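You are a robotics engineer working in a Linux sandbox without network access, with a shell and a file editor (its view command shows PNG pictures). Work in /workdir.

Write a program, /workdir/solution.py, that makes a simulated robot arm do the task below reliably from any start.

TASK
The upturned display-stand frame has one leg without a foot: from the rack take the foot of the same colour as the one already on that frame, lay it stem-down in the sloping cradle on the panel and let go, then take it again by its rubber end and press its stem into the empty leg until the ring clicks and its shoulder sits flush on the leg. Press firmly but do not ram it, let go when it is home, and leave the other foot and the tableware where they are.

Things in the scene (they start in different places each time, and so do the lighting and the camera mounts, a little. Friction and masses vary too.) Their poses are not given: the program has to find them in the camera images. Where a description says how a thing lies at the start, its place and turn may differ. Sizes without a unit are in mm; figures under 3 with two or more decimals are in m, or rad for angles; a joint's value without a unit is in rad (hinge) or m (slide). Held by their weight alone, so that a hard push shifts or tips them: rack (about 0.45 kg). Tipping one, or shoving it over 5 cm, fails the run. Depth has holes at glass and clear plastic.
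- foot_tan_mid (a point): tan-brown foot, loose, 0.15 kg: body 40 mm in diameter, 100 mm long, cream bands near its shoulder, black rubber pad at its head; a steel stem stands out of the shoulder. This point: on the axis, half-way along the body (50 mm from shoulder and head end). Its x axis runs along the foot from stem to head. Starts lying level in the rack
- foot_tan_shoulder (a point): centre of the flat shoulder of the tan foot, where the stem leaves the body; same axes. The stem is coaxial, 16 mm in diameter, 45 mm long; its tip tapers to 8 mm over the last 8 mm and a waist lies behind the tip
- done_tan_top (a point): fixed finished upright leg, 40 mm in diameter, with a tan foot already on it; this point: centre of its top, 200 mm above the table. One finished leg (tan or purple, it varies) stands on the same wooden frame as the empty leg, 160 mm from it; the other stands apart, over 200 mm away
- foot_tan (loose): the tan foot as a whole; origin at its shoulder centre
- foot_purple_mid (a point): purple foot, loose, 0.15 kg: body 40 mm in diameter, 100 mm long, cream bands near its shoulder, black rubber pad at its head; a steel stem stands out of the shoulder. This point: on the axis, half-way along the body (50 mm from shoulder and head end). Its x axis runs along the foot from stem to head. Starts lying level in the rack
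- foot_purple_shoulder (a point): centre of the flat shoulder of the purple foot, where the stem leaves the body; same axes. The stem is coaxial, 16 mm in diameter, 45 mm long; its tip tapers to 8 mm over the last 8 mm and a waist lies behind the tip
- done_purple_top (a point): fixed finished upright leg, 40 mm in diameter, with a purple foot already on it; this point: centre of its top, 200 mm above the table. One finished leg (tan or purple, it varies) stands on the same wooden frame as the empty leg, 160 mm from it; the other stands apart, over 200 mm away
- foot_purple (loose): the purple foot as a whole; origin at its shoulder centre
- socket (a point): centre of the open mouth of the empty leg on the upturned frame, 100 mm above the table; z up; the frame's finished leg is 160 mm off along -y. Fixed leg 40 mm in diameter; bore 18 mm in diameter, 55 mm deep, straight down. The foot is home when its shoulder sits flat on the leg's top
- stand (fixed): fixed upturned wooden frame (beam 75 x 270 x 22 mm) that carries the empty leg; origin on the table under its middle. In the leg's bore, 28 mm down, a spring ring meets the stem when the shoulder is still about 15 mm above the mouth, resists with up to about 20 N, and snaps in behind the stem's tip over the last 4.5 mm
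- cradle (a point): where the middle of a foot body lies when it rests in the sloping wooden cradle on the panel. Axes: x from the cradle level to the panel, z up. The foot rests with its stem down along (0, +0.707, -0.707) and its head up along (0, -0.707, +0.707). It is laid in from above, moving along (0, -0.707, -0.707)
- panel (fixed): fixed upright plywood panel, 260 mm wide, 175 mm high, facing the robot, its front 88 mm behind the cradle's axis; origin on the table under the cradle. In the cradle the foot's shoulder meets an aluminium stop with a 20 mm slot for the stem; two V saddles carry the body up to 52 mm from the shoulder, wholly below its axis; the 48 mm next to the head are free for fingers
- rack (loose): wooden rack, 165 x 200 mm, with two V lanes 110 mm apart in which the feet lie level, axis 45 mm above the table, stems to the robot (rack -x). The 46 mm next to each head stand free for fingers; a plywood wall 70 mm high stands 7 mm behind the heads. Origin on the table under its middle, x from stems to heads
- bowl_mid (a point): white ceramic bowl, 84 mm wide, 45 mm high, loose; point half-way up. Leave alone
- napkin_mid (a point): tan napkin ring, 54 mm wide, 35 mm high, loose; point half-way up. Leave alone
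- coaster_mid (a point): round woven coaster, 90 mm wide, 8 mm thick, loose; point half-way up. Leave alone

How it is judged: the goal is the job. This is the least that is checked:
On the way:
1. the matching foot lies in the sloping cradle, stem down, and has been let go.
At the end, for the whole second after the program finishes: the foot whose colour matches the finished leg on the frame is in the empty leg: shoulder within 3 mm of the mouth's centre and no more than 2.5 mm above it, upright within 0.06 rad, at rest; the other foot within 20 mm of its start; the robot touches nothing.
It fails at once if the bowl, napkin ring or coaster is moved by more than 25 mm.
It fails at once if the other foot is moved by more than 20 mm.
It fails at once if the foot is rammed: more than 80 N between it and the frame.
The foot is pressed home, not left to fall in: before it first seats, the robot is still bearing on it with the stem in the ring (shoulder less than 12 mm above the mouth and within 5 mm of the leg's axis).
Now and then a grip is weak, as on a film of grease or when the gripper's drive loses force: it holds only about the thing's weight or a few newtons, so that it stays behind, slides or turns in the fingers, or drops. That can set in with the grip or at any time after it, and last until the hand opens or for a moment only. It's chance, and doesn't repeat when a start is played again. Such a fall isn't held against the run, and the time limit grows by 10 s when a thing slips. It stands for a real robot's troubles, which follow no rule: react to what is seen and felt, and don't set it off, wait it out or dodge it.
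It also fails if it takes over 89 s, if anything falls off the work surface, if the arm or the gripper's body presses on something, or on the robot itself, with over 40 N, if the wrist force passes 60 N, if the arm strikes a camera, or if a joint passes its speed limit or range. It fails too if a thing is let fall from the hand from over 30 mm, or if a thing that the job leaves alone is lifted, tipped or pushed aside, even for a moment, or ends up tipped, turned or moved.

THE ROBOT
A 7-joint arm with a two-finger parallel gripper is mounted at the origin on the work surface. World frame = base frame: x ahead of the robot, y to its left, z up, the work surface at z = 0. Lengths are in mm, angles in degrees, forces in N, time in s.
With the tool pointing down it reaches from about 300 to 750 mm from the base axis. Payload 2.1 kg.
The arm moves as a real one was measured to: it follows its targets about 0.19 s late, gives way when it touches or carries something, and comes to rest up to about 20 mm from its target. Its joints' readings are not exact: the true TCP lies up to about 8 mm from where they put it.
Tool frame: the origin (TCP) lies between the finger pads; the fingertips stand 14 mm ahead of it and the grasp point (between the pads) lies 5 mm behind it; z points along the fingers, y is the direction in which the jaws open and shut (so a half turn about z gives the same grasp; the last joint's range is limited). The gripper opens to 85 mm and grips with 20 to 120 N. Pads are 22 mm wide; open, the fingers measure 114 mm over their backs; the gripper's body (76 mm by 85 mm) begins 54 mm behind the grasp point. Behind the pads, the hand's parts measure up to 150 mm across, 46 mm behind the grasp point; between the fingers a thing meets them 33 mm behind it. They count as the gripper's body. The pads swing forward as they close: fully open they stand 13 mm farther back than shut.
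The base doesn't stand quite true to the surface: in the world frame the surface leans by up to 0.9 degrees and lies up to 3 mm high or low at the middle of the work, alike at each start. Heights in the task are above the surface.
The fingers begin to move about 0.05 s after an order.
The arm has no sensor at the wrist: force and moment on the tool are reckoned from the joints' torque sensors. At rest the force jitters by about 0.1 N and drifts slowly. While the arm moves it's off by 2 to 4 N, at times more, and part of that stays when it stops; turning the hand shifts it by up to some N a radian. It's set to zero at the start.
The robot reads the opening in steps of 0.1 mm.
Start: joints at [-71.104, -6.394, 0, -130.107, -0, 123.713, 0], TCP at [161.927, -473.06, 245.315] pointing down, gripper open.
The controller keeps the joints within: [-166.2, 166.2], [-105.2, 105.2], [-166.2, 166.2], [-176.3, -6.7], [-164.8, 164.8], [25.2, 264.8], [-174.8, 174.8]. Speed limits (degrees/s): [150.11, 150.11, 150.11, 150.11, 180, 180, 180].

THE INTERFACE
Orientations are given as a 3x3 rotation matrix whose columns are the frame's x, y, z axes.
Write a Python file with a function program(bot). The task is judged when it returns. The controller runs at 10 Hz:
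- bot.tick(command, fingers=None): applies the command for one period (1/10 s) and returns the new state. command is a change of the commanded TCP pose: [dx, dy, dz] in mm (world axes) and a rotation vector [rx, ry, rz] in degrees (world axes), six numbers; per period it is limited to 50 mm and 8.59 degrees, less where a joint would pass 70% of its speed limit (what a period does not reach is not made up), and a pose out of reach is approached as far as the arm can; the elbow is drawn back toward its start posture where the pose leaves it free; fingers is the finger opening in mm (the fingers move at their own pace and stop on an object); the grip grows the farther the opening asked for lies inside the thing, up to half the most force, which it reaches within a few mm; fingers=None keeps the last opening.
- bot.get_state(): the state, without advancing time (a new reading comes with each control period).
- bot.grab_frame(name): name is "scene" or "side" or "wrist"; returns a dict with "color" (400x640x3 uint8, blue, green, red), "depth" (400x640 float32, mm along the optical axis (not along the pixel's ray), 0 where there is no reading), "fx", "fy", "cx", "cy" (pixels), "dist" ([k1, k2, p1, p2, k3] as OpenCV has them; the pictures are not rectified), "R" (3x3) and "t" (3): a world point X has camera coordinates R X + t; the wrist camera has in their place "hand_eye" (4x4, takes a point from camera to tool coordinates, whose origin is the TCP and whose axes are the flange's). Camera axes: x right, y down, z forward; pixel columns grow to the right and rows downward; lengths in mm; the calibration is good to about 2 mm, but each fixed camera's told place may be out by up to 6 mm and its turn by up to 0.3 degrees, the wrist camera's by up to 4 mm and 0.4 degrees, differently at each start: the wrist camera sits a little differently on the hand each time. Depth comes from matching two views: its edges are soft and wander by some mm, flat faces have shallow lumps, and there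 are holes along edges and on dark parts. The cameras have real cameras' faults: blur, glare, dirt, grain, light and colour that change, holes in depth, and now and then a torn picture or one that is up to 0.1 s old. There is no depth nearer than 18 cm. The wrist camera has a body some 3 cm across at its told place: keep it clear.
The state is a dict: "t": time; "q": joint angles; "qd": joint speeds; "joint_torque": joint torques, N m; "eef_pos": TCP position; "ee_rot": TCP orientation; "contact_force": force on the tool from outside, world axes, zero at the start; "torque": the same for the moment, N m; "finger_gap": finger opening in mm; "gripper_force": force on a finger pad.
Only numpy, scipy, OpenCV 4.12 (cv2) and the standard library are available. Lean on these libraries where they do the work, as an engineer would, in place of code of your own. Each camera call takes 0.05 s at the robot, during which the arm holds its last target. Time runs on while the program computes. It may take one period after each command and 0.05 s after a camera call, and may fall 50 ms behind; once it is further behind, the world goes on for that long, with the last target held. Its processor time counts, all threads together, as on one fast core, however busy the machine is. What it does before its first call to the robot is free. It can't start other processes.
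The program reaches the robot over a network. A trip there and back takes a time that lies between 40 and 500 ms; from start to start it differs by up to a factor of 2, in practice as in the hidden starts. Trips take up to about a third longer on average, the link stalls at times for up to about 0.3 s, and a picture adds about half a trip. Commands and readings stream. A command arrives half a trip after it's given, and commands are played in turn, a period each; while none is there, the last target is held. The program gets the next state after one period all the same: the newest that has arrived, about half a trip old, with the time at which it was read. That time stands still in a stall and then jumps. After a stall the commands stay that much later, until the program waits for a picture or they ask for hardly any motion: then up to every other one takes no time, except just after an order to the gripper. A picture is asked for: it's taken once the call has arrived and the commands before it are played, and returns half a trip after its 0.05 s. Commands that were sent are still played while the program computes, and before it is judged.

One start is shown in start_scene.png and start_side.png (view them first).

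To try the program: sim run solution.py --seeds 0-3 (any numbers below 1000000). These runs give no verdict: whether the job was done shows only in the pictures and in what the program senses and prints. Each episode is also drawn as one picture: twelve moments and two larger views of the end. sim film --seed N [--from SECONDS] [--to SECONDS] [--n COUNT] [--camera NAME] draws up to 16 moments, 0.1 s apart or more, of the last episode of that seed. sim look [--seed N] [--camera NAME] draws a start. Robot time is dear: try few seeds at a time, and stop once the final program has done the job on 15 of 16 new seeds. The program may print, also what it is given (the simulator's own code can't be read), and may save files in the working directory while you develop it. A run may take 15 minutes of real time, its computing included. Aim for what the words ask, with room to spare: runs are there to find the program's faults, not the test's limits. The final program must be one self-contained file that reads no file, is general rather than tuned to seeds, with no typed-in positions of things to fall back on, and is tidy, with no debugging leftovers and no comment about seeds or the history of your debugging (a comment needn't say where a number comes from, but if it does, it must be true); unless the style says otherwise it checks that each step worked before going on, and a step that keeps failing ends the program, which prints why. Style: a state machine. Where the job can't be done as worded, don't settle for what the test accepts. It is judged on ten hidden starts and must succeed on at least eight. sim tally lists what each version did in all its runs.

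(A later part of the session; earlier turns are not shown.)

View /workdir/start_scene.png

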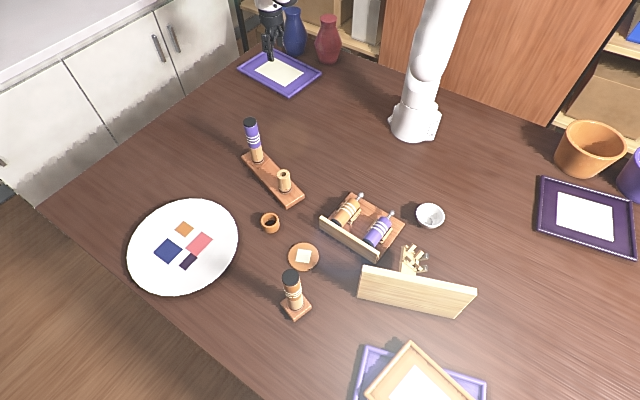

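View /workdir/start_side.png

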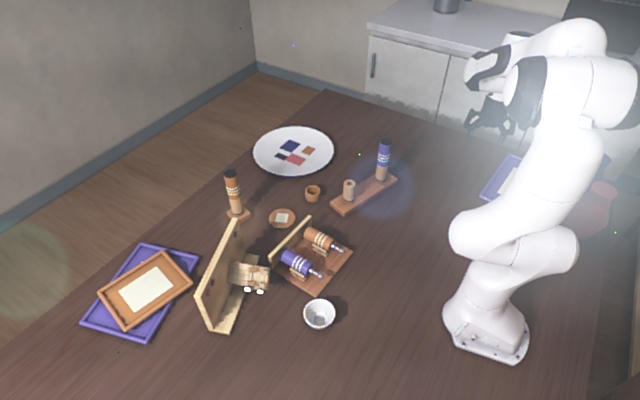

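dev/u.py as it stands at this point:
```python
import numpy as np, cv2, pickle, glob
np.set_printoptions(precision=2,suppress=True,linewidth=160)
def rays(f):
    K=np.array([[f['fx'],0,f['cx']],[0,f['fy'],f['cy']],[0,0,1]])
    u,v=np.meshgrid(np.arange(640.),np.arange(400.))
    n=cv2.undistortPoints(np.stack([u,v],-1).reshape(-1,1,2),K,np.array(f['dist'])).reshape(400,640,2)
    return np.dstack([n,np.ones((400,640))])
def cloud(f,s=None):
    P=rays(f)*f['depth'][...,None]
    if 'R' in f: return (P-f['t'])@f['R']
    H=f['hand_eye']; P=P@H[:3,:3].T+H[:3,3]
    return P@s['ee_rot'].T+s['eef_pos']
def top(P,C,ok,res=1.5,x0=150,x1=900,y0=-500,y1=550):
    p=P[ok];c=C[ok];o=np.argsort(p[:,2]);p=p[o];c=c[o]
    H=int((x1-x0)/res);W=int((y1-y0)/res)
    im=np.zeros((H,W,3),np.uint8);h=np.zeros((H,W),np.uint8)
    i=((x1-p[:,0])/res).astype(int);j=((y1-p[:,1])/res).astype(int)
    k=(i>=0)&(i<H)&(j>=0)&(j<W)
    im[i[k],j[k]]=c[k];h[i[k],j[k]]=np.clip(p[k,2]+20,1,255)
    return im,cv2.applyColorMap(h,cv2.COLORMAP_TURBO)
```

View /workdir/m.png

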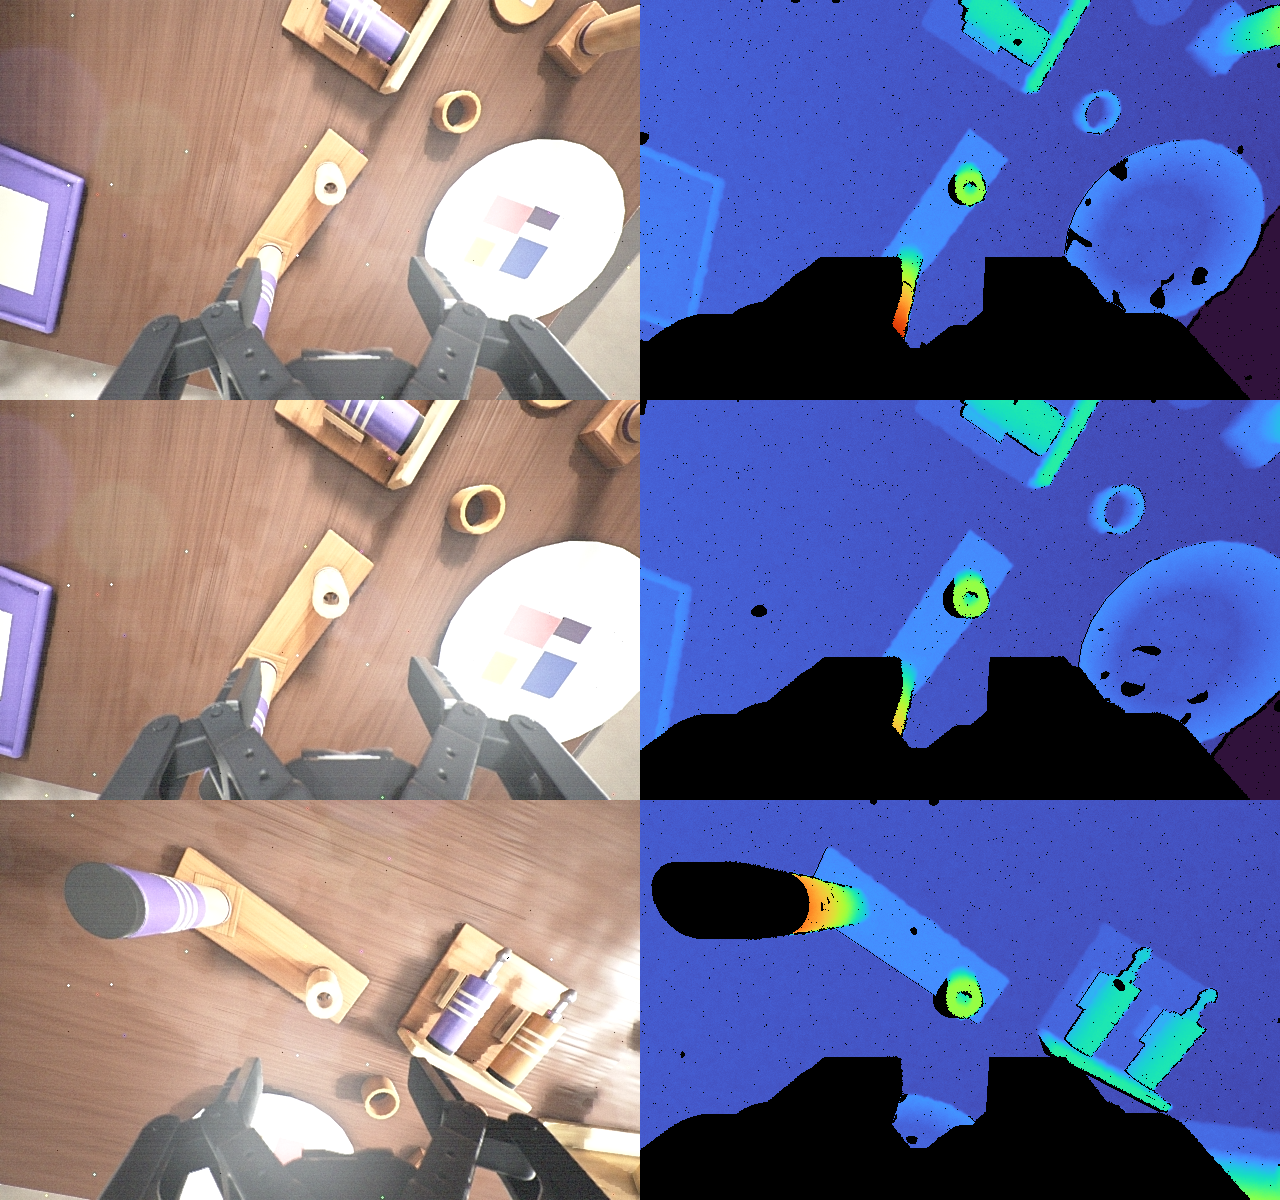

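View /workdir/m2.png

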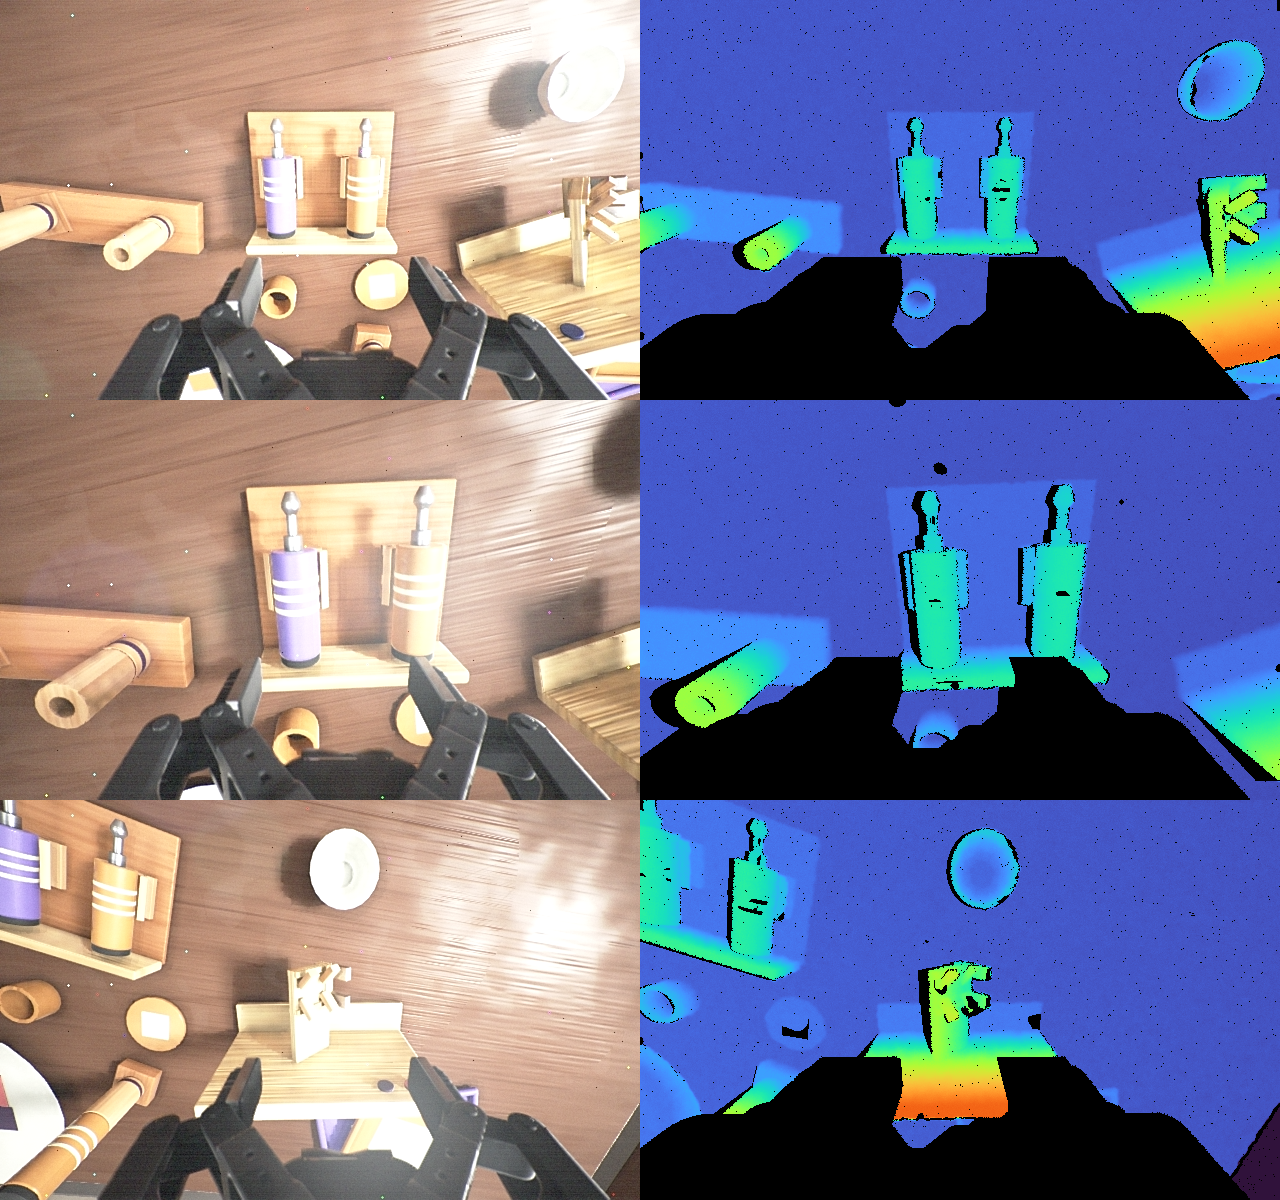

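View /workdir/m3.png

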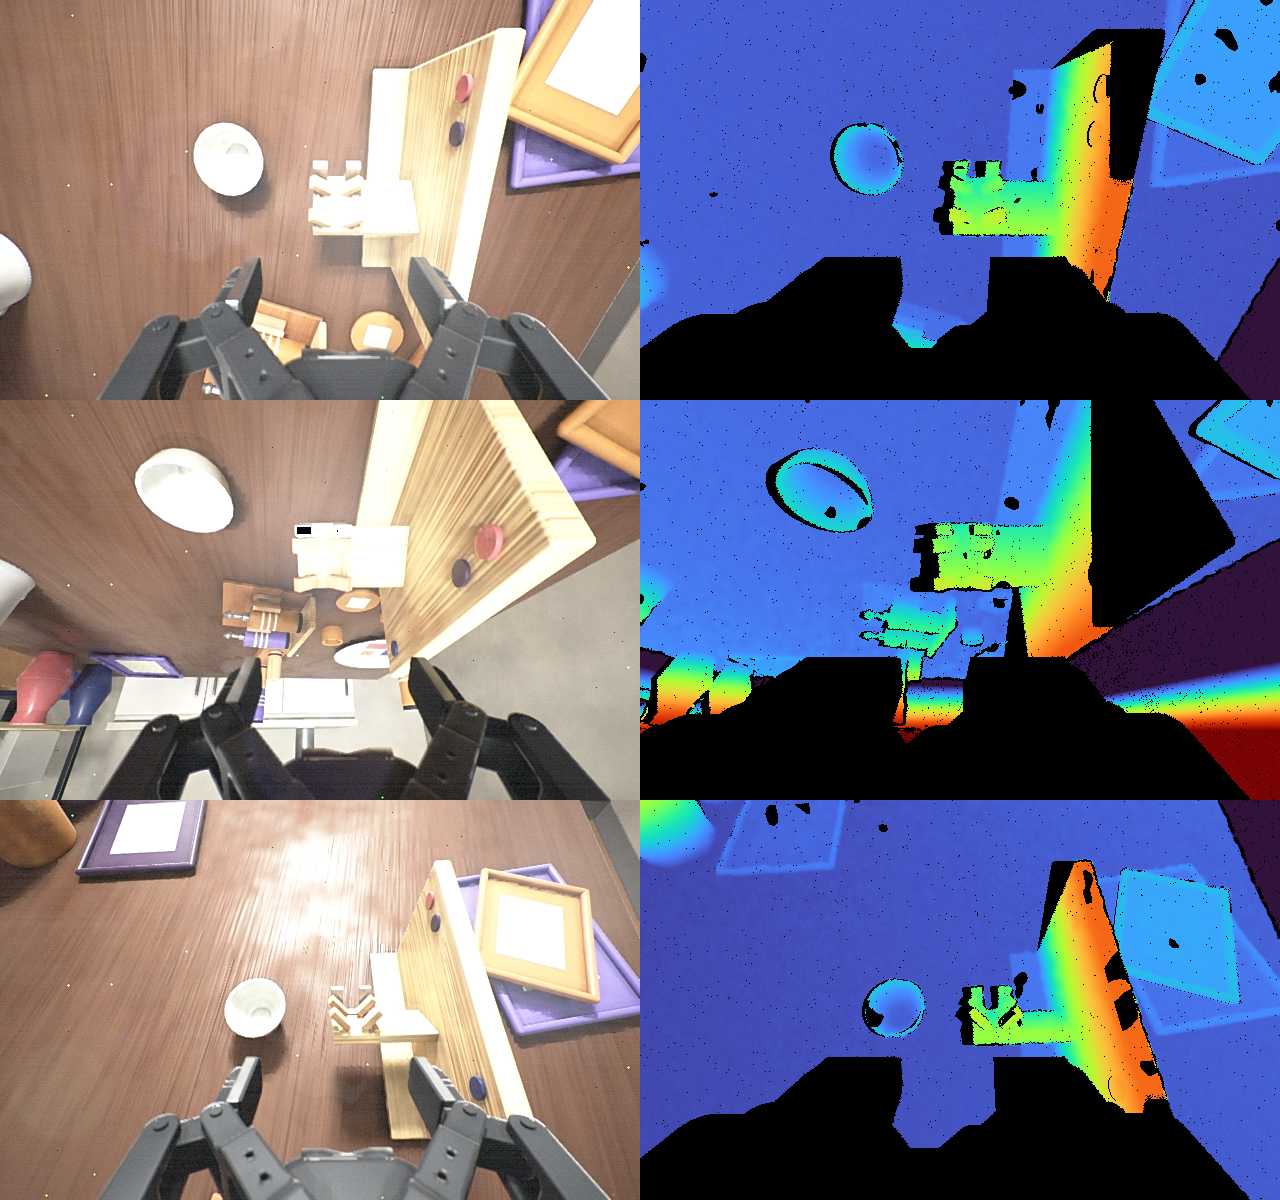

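```bash
cd /workdir; cat > dev/a2.py <<'E'
from u import *
from scipy.optimize import least_squares
log,pics=pickle.load(open('data/p1.pkl','rb'))
def plane(p,n0,tol=(15,6,3,2)):
    c=np.median(p,0);n=np.array(n0,float)
    for t in tol:
        k=np.abs((p-c)@n)<t;c=p[k].mean(0);v=np.linalg.svd(p[k]-c,full_matrices=False)[2][2];n=v*np.sign(v@n)
    return c,n,((p[k]-c)@n).std()
out=[]
for i,(n,f,s) in enumerate(pics[:10]):
    P=cloud(f,s);ok=f['depth']>0;p=P[ok];C=f['color'][ok]
    t=p[(abs(p[:,2])<20)&(np.linalg.norm(p[:,:2]-s['eef_pos'][:2],axis=1)<300)][::7]
    c,nz,sd=plane(t,[0,0,1]);z0=c[2]-(nz[:2]@(np.array([500,0])-c[:2]))/nz[2]
    print(i,'table tilt',np.degrees(nz[:2]),'z at 500,0',round(z0,2),'sd',round(sd,2))
    h=(p-c)@nz
    k=(np.linalg.norm(p[:,:2]-[472,-345],axis=1)<35)&(h>94)&(h<110)
    if k.sum()>50:print('   socket',p[k].mean(0),np.median(h[k]),k.sum())
    k=(h>40)&(h<165)&(p[:,0]>570)&(p[:,0]<650)&(p[:,1]>80)&(p[:,1]<380)
    if i>=5:
        c2,nx,sd=plane(p[k],[.987,.157,0]);print('   panel',c2,nx,np.degrees(np.arctan2(nx[1],nx[0])),np.degrees(nx@nz),sd,(c2-[520,220,100])@nx)
        nx-=nz*(nx@nz);nx/=np.linalg.norm(nx);ny=np.cross(nz,nx)
        L=np.c_[(p-c2)@nx+88,(p-[520,220,0])@ny,h]
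        k=(abs(L[:,0])<100)&(abs(L[:,1])<150)&(L[:,2]>10)
        L=L[k];C=C[k]
        ims=[]
        for a,b,sel in((1,2,L[:,0]<80),(1,0,L[:,2]>-1),(0,2,abs(L[:,1])<70)):
            im=np.zeros((420,600,3),np.uint8)
            q=L[sel]
            if a==0: 
                u=q[:,0];v=(q[:,1]+q[:,2]-100)*.7071;col=(q[:,1]-q[:,2]+100)*.7071*3+100
            elif b==2: u=q[:,1];v=q[:,2]-100;col=q[:,0]*3+128
            else: u=q[:,1];v=q[:,0];col=(q[:,2]-50)*3
            cm=cv2.applyColorMap(np.clip(col,0,255).astype(np.uint8)[:,None],cv2.COLORMAP_TURBO)[:,0]
            for g in range(-100,101,10):
                cv2.line(im,(300+3*g,0),(300+3*g,420),(90,90,90) if g==0 else (35,35,35));cv2.line(im,(0,210+3*g),(600,210+3*g),(90,90,90) if g==0 else (35,35,35))
            for x,y,cc in zip(u,v,cm): cv2.circle(im,(int(300+3*x),int(210-3*y)),1,cc.tolist(),-1)
            ims.append(im)
        out.append(np.hstack(ims))
cv2.imwrite('m.png',np.vstack(out[:4]))
cv2.imwrite('m2.png',np.vstack([np.hstack([cv2.resize(pics[i][1]['color'][y:y+130,x:x+160],None,fx=5,fy=5,interpolation=cv2.INTER_CUBIC) for i,x,y in r]) for r in (((5,240,140),(6,280,130)),((7,270,90),(8,300,150)))]))
E
python3 dev/a2.py
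```

View /workdir/m.png

View /workdir/m2.png

```text
0 table tilt [0.6  0.32] z at 500,0 1.31 sd 0.85
   socket [ 473.83 -346.01  102.65] 99.46770722748782 552
1 table tilt [0.6  0.33] z at 500,0 1.22 sd 0.8
   socket [ 474.38 -344.76  102.66] 99.5353622643488 800
2 table tilt [0.07 0.34] z at 500,0 1.63 sd 0.81
   socket [ 475.05 -343.2   102.8 ] 99.39073726589815 809
3 table tilt [0.06 0.17] z at 500,0 3.95 sd 0.81
   socket [ 481.44 -339.28  103.87] 99.3767855479168 793
4 table tilt [0.09 0.29] z at 500,0 3.3 sd 0.72
   socket [ 480.46 -339.55  103.75] 99.24772897910175 1850
5 table tilt [-0.24  0.34] z at 500,0 7.41 sd 0.82
   panel [616.72 227.95 111.77] [0.99 0.17 0.  ] 9.69222450605226 0.07305584670826959 0.7116336362172642 96.72984712489631
6 table tilt [0.28 0.1 ] z at 500,0 6.71 sd 0.8
   panel [606.52 275.09 119.36] [ 0.99  0.17 -0.  ] 9.72446366629843 0.03302489151933958 0.6011107742103541 94.49541742377727
7 table tilt [0.51 0.49] z at 500,0 13.74 sd 0.75
   panel [612.66 248.71 114.95] [ 0.99  0.16 -0.01] 9.069331893892322 0.015183631563441725 0.5708926311237529 95.87729672707756
8 table tilt [-0.53 -0.26] z at 500,0 2.91 sd 0.81
   panel [611.99 233.71 126.98] [0.99 0.17 0.01] 9.79701445970764 -0.08848840201227905 0.6686692330506312 93.19990341555557
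9 table tilt [0.28 0.09] z at 500,0 6.73 sd 0.81
   panel [606.88 272.32 123.23] [ 0.99  0.17 -0.  ] 9.716075880346159 0.10829697826869056 0.6435944057799904 94.38718778584484
```

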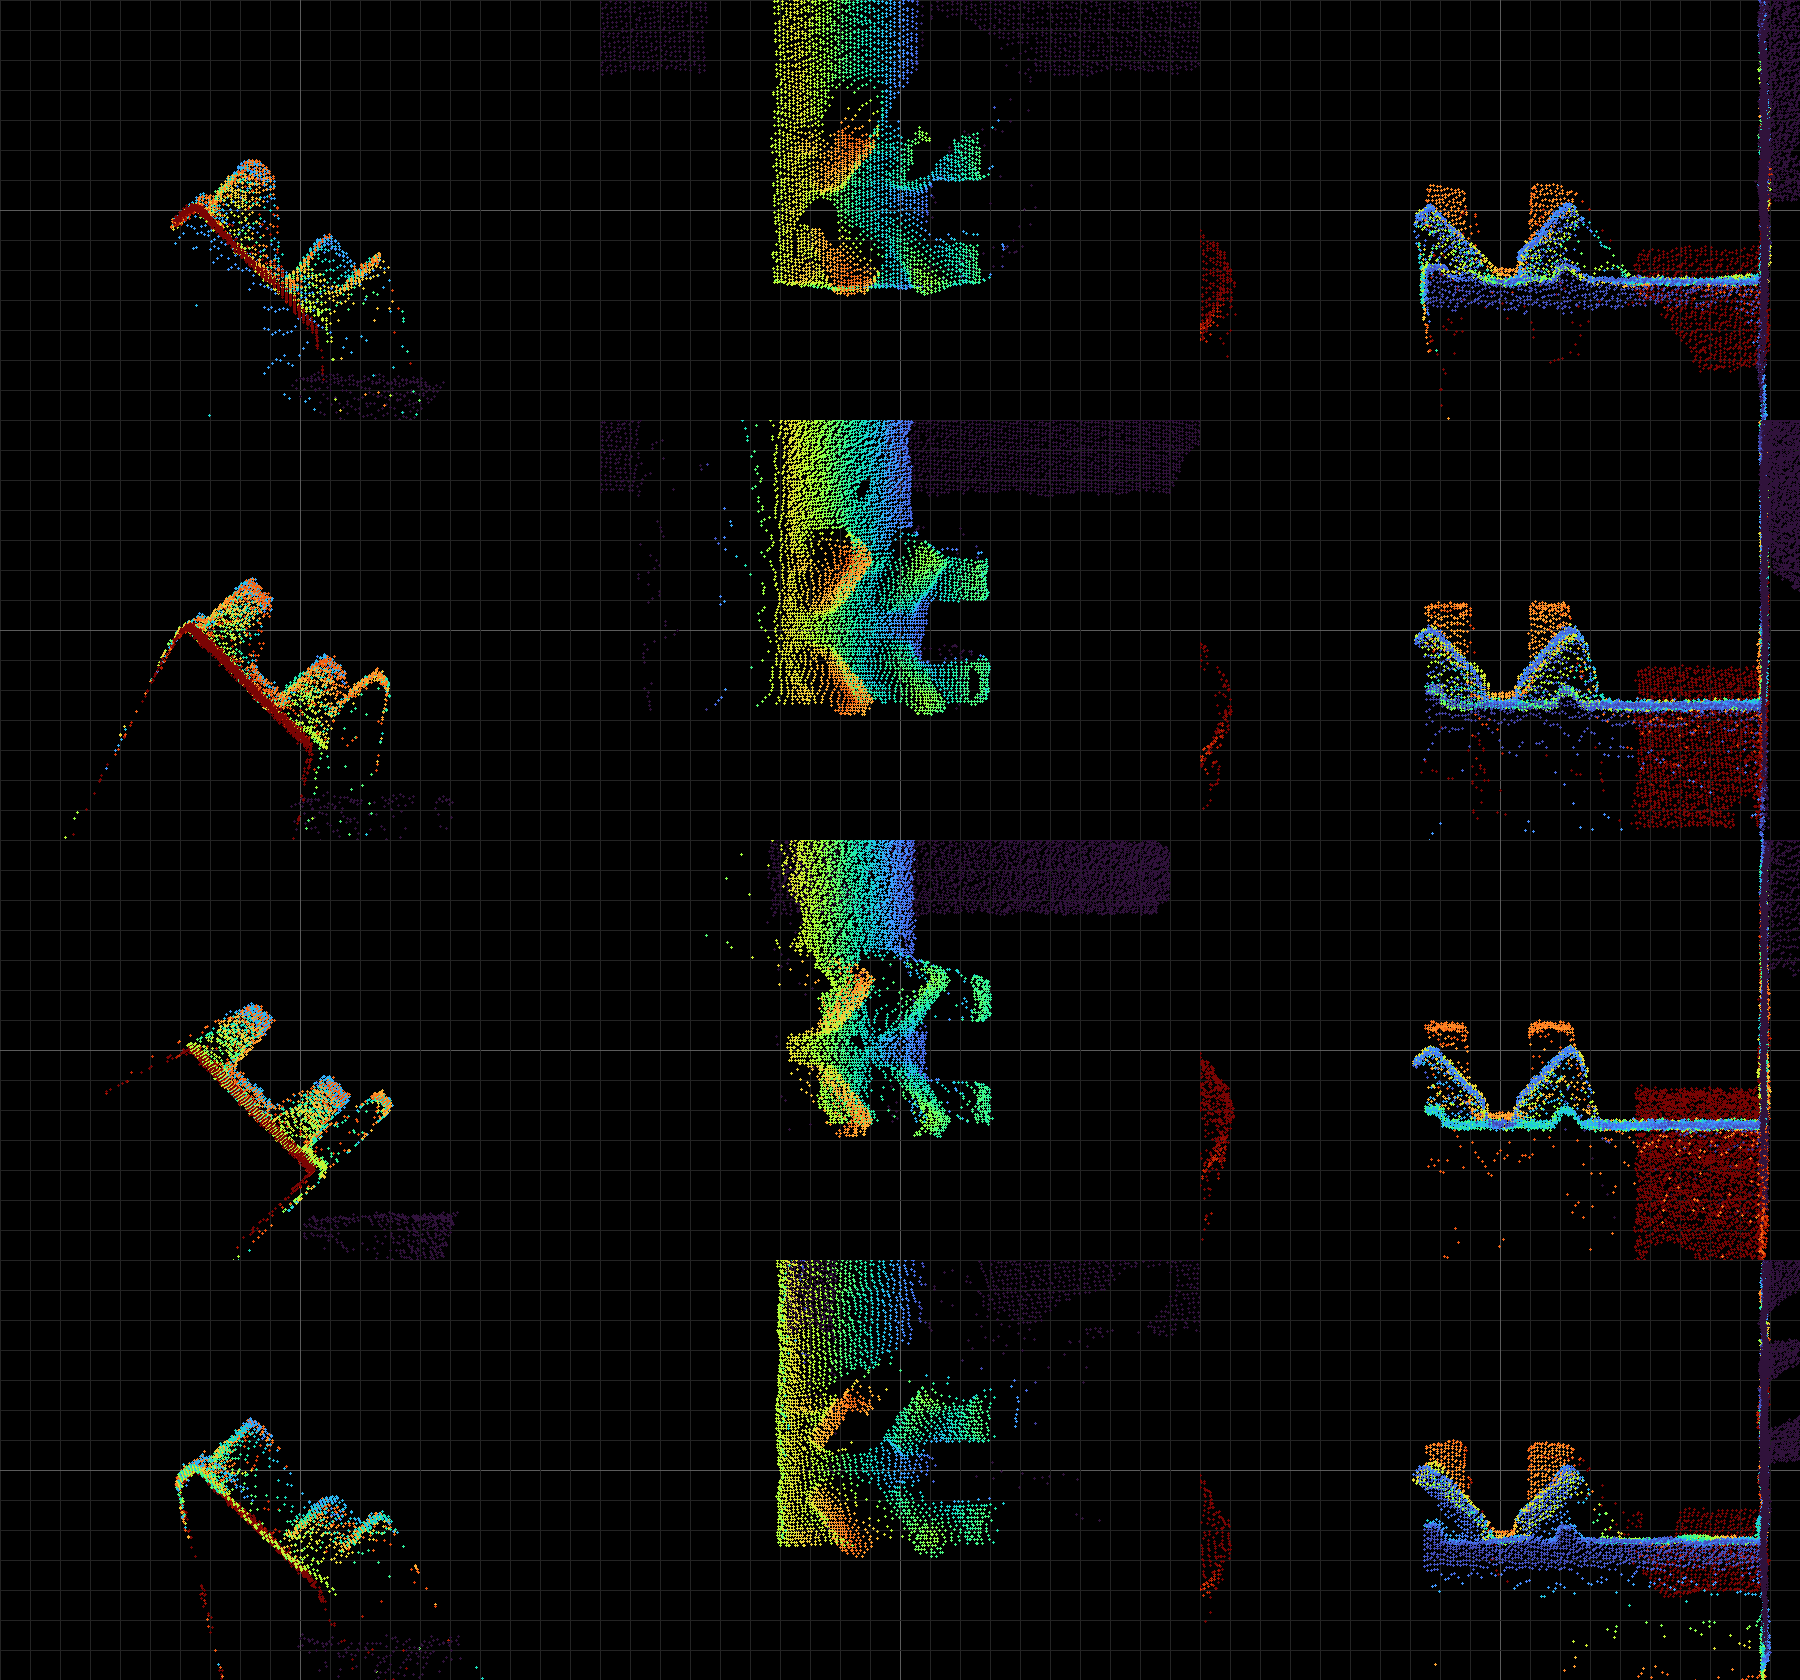

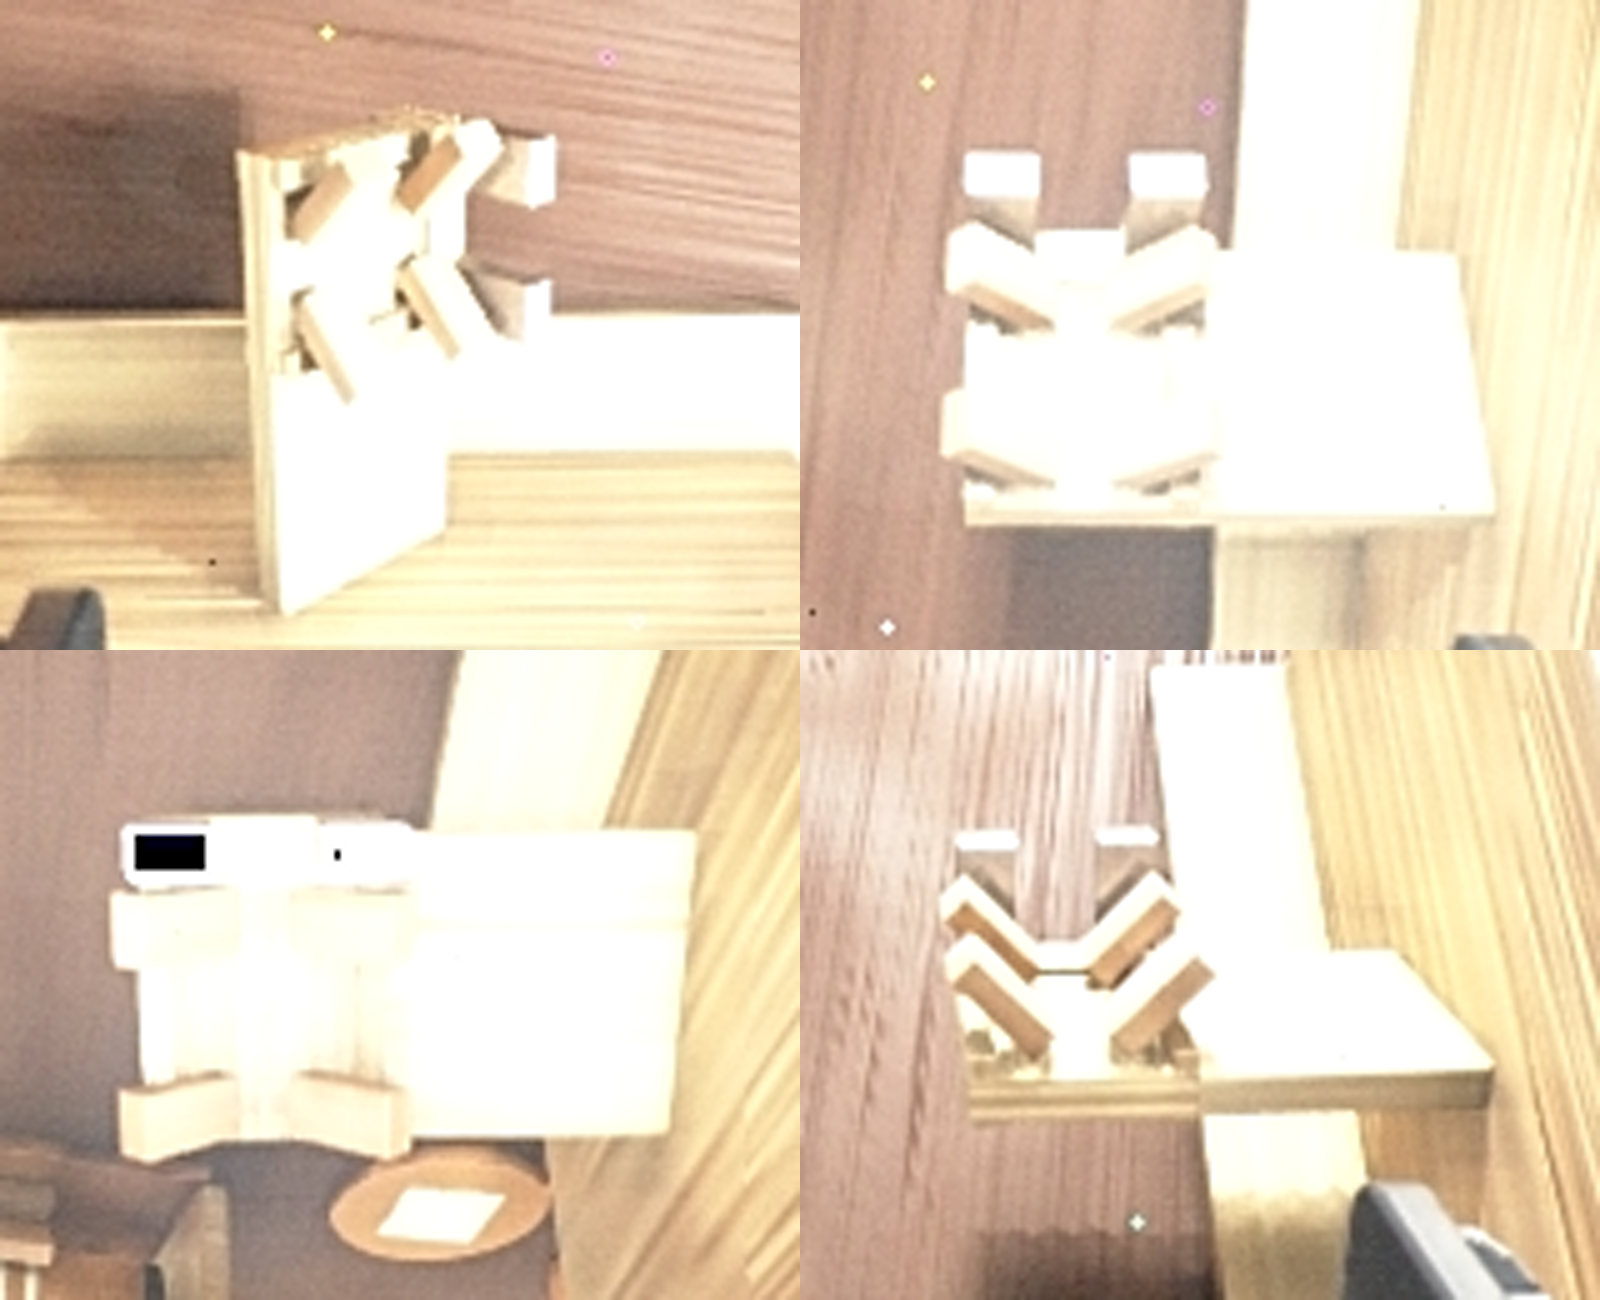

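```bash
cd /workdir; cat >> dev/u.py <<'E'
from scipy.spatial.transform import Rotation as Ro
DH=[(0,333,0),(0,0,-90),(0,316,90),(82.5,0,90),(-82.5,384,-90),(0,0,90),(88,0,90)]
def fk(q,L=107+0,yaw=0):
    T=np.eye(4);ax=[];o=[]
    for (a,d,al),th in zip(DH,np.radians(q)):
        ca,sa=np.cos(np.radians(al)),np.sin(np.radians(al));c,s=np.cos(th),np.sin(th)
        T=T@np.array([[c,-s,0,a],[s*ca,c*ca,-sa,-d*sa],[s*sa,c*sa,ca,d*ca],[0,0,0,1]])
        ax.append(T[:3,2]);o.append(T[:3,3])
    p=T[:3,3]+T[:3,2]*L
    J=np.array([np.r_[np.cross(a,p-b)/1000,a] for a,b in zip(ax,o)]).T
    return p,T[:3,:3],J
def plot(rows,name='m.png',W=1600,H=170):
    ims=[]
    cols=[(255,80,80),(80,200,80),(80,80,255),(0,200,200),(200,0,200),(200,200,0),(0,0,0)]
    for title,t,Y in rows:
        Y=np.array(Y).reshape(len(t),-1);t=np.array(t);im=np.full((H,W,3),255,np.uint8);lo,hi=Y.min(),Y.max()+1e-9
        X=((t-t[0])/(t[-1]-t[0])*(W-1))
        for s in range(int(t[0])+1,int(t[-1])+1):
            x=int((s-t[0])/(t[-1]-t[0])*(W-1));cv2.line(im,(x,0),(x,H),(230,230,230))
            if s%2==0:cv2.putText(im,str(s),(x,H-3),0,.35,(0,0,0))
        y0=int((hi)/(hi-lo)*(H-1));cv2.line(im,(0,y0),(W,y0),(180,180,180))
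        for j in range(Y.shape[1]): cv2.polylines(im,[np.c_[X,(hi-Y[:,j])/(hi-lo)*(H-1)].astype(np.int32)],False,cols[j],1,cv2.LINE_AA)
        cv2.putText(im,f'{title} [{lo:.2f},{hi:.2f}]',(5,14),0,.5,(0,0,0));im[-1]=0;ims.append(im)
    cv2.imwrite(name,np.vstack(ims))
E
cat > dev/a3.py <<'E'
from u import *
log,pics=pickle.load(open('data/p1.pkl','rb'))
for i in (0,100,200):
    s=log[i][2];p,R,J=fk(s['q'],0);print(R.T@(s['eef_pos']-p),Ro.from_matrix(R.T@s['ee_rot']).as_rotvec(degrees=True))
L=(R.T@(s['eef_pos']-p))[2]
q0=np.array([-71.104,-6.394,0,-130.107,0,123.713,0])
t=np.array([l[2]['t'] for l in log]);Q=np.array([l[2]['q'] for l in log])
print(np.diff(t)[:60])
def run(g):
    q=q0.copy();out=[]
    for P,Rr,s in log:
        for it in range(3):
            p,R,J=fk(q,L);e=np.r_[(P-p)/1000,Ro.from_matrix(Rr@R.T).as_rotvec()]
            Ji=np.linalg.pinv(J);q=q+np.degrees(Ji@e)
            if it==0:q=q+g*(np.eye(7)-Ji@J)@(q0-q)
        out.append(q)
    return np.array(out)
for g in (0.02,0.05,.1,.15,.2,.3,.5,1):
    D=run(g);print(g,np.abs(D[:-4]-Q[4:]).mean(0))
E
python3 dev/a3.py
```

```text
[  0.   -0.  266.4] [ 0.  0. -0.]
[  0.   -0.  266.4] [0. 0. 0.]
[ -0.    0.  266.4] [-0. -0.  0.]
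[0.07 0.12 0.08 0.1  0.09 0.12 0.12 0.08 0.12 0.07 0.09 0.15 0.09 0.09 0.08 0.12 0.08 0.13 0.07 0.1  0.13 0.11 0.06 0.12 0.12 0.08 0.1  0.08 0.11 0.12 0.11
 0.1  0.05 0.14 0.56 0.1  0.08 0.11 0.12 0.07 0.11 0.09 0.11 0.07 0.14 0.09 0.12 0.09 0.57 0.11 0.11 0.09 0.06 0.13 0.11 0.09 0.08 0.11 0.08 0.13]
0.02 [30.13  1.44 31.16  1.41  4.08  1.7   3.27]
0.05 [29.7   1.41 30.67  1.41  3.92  1.66  3.2 ]
0.1 [29.64  1.37 30.59  1.4   3.83  1.64  3.15]
0.15 [29.64  1.35 30.57  1.4   3.79  1.62  3.12]
0.2 [29.63  1.34 30.56  1.4   3.77  1.61  3.1 ]
0.3 [29.62  1.32 30.54  1.39  3.75  1.6   3.09]
0.5 [29.6   1.31 30.52  1.39  3.74  1.59  3.08]
1 [29.58  1.3  30.5   1.39  3.73  1.59  3.08]
```

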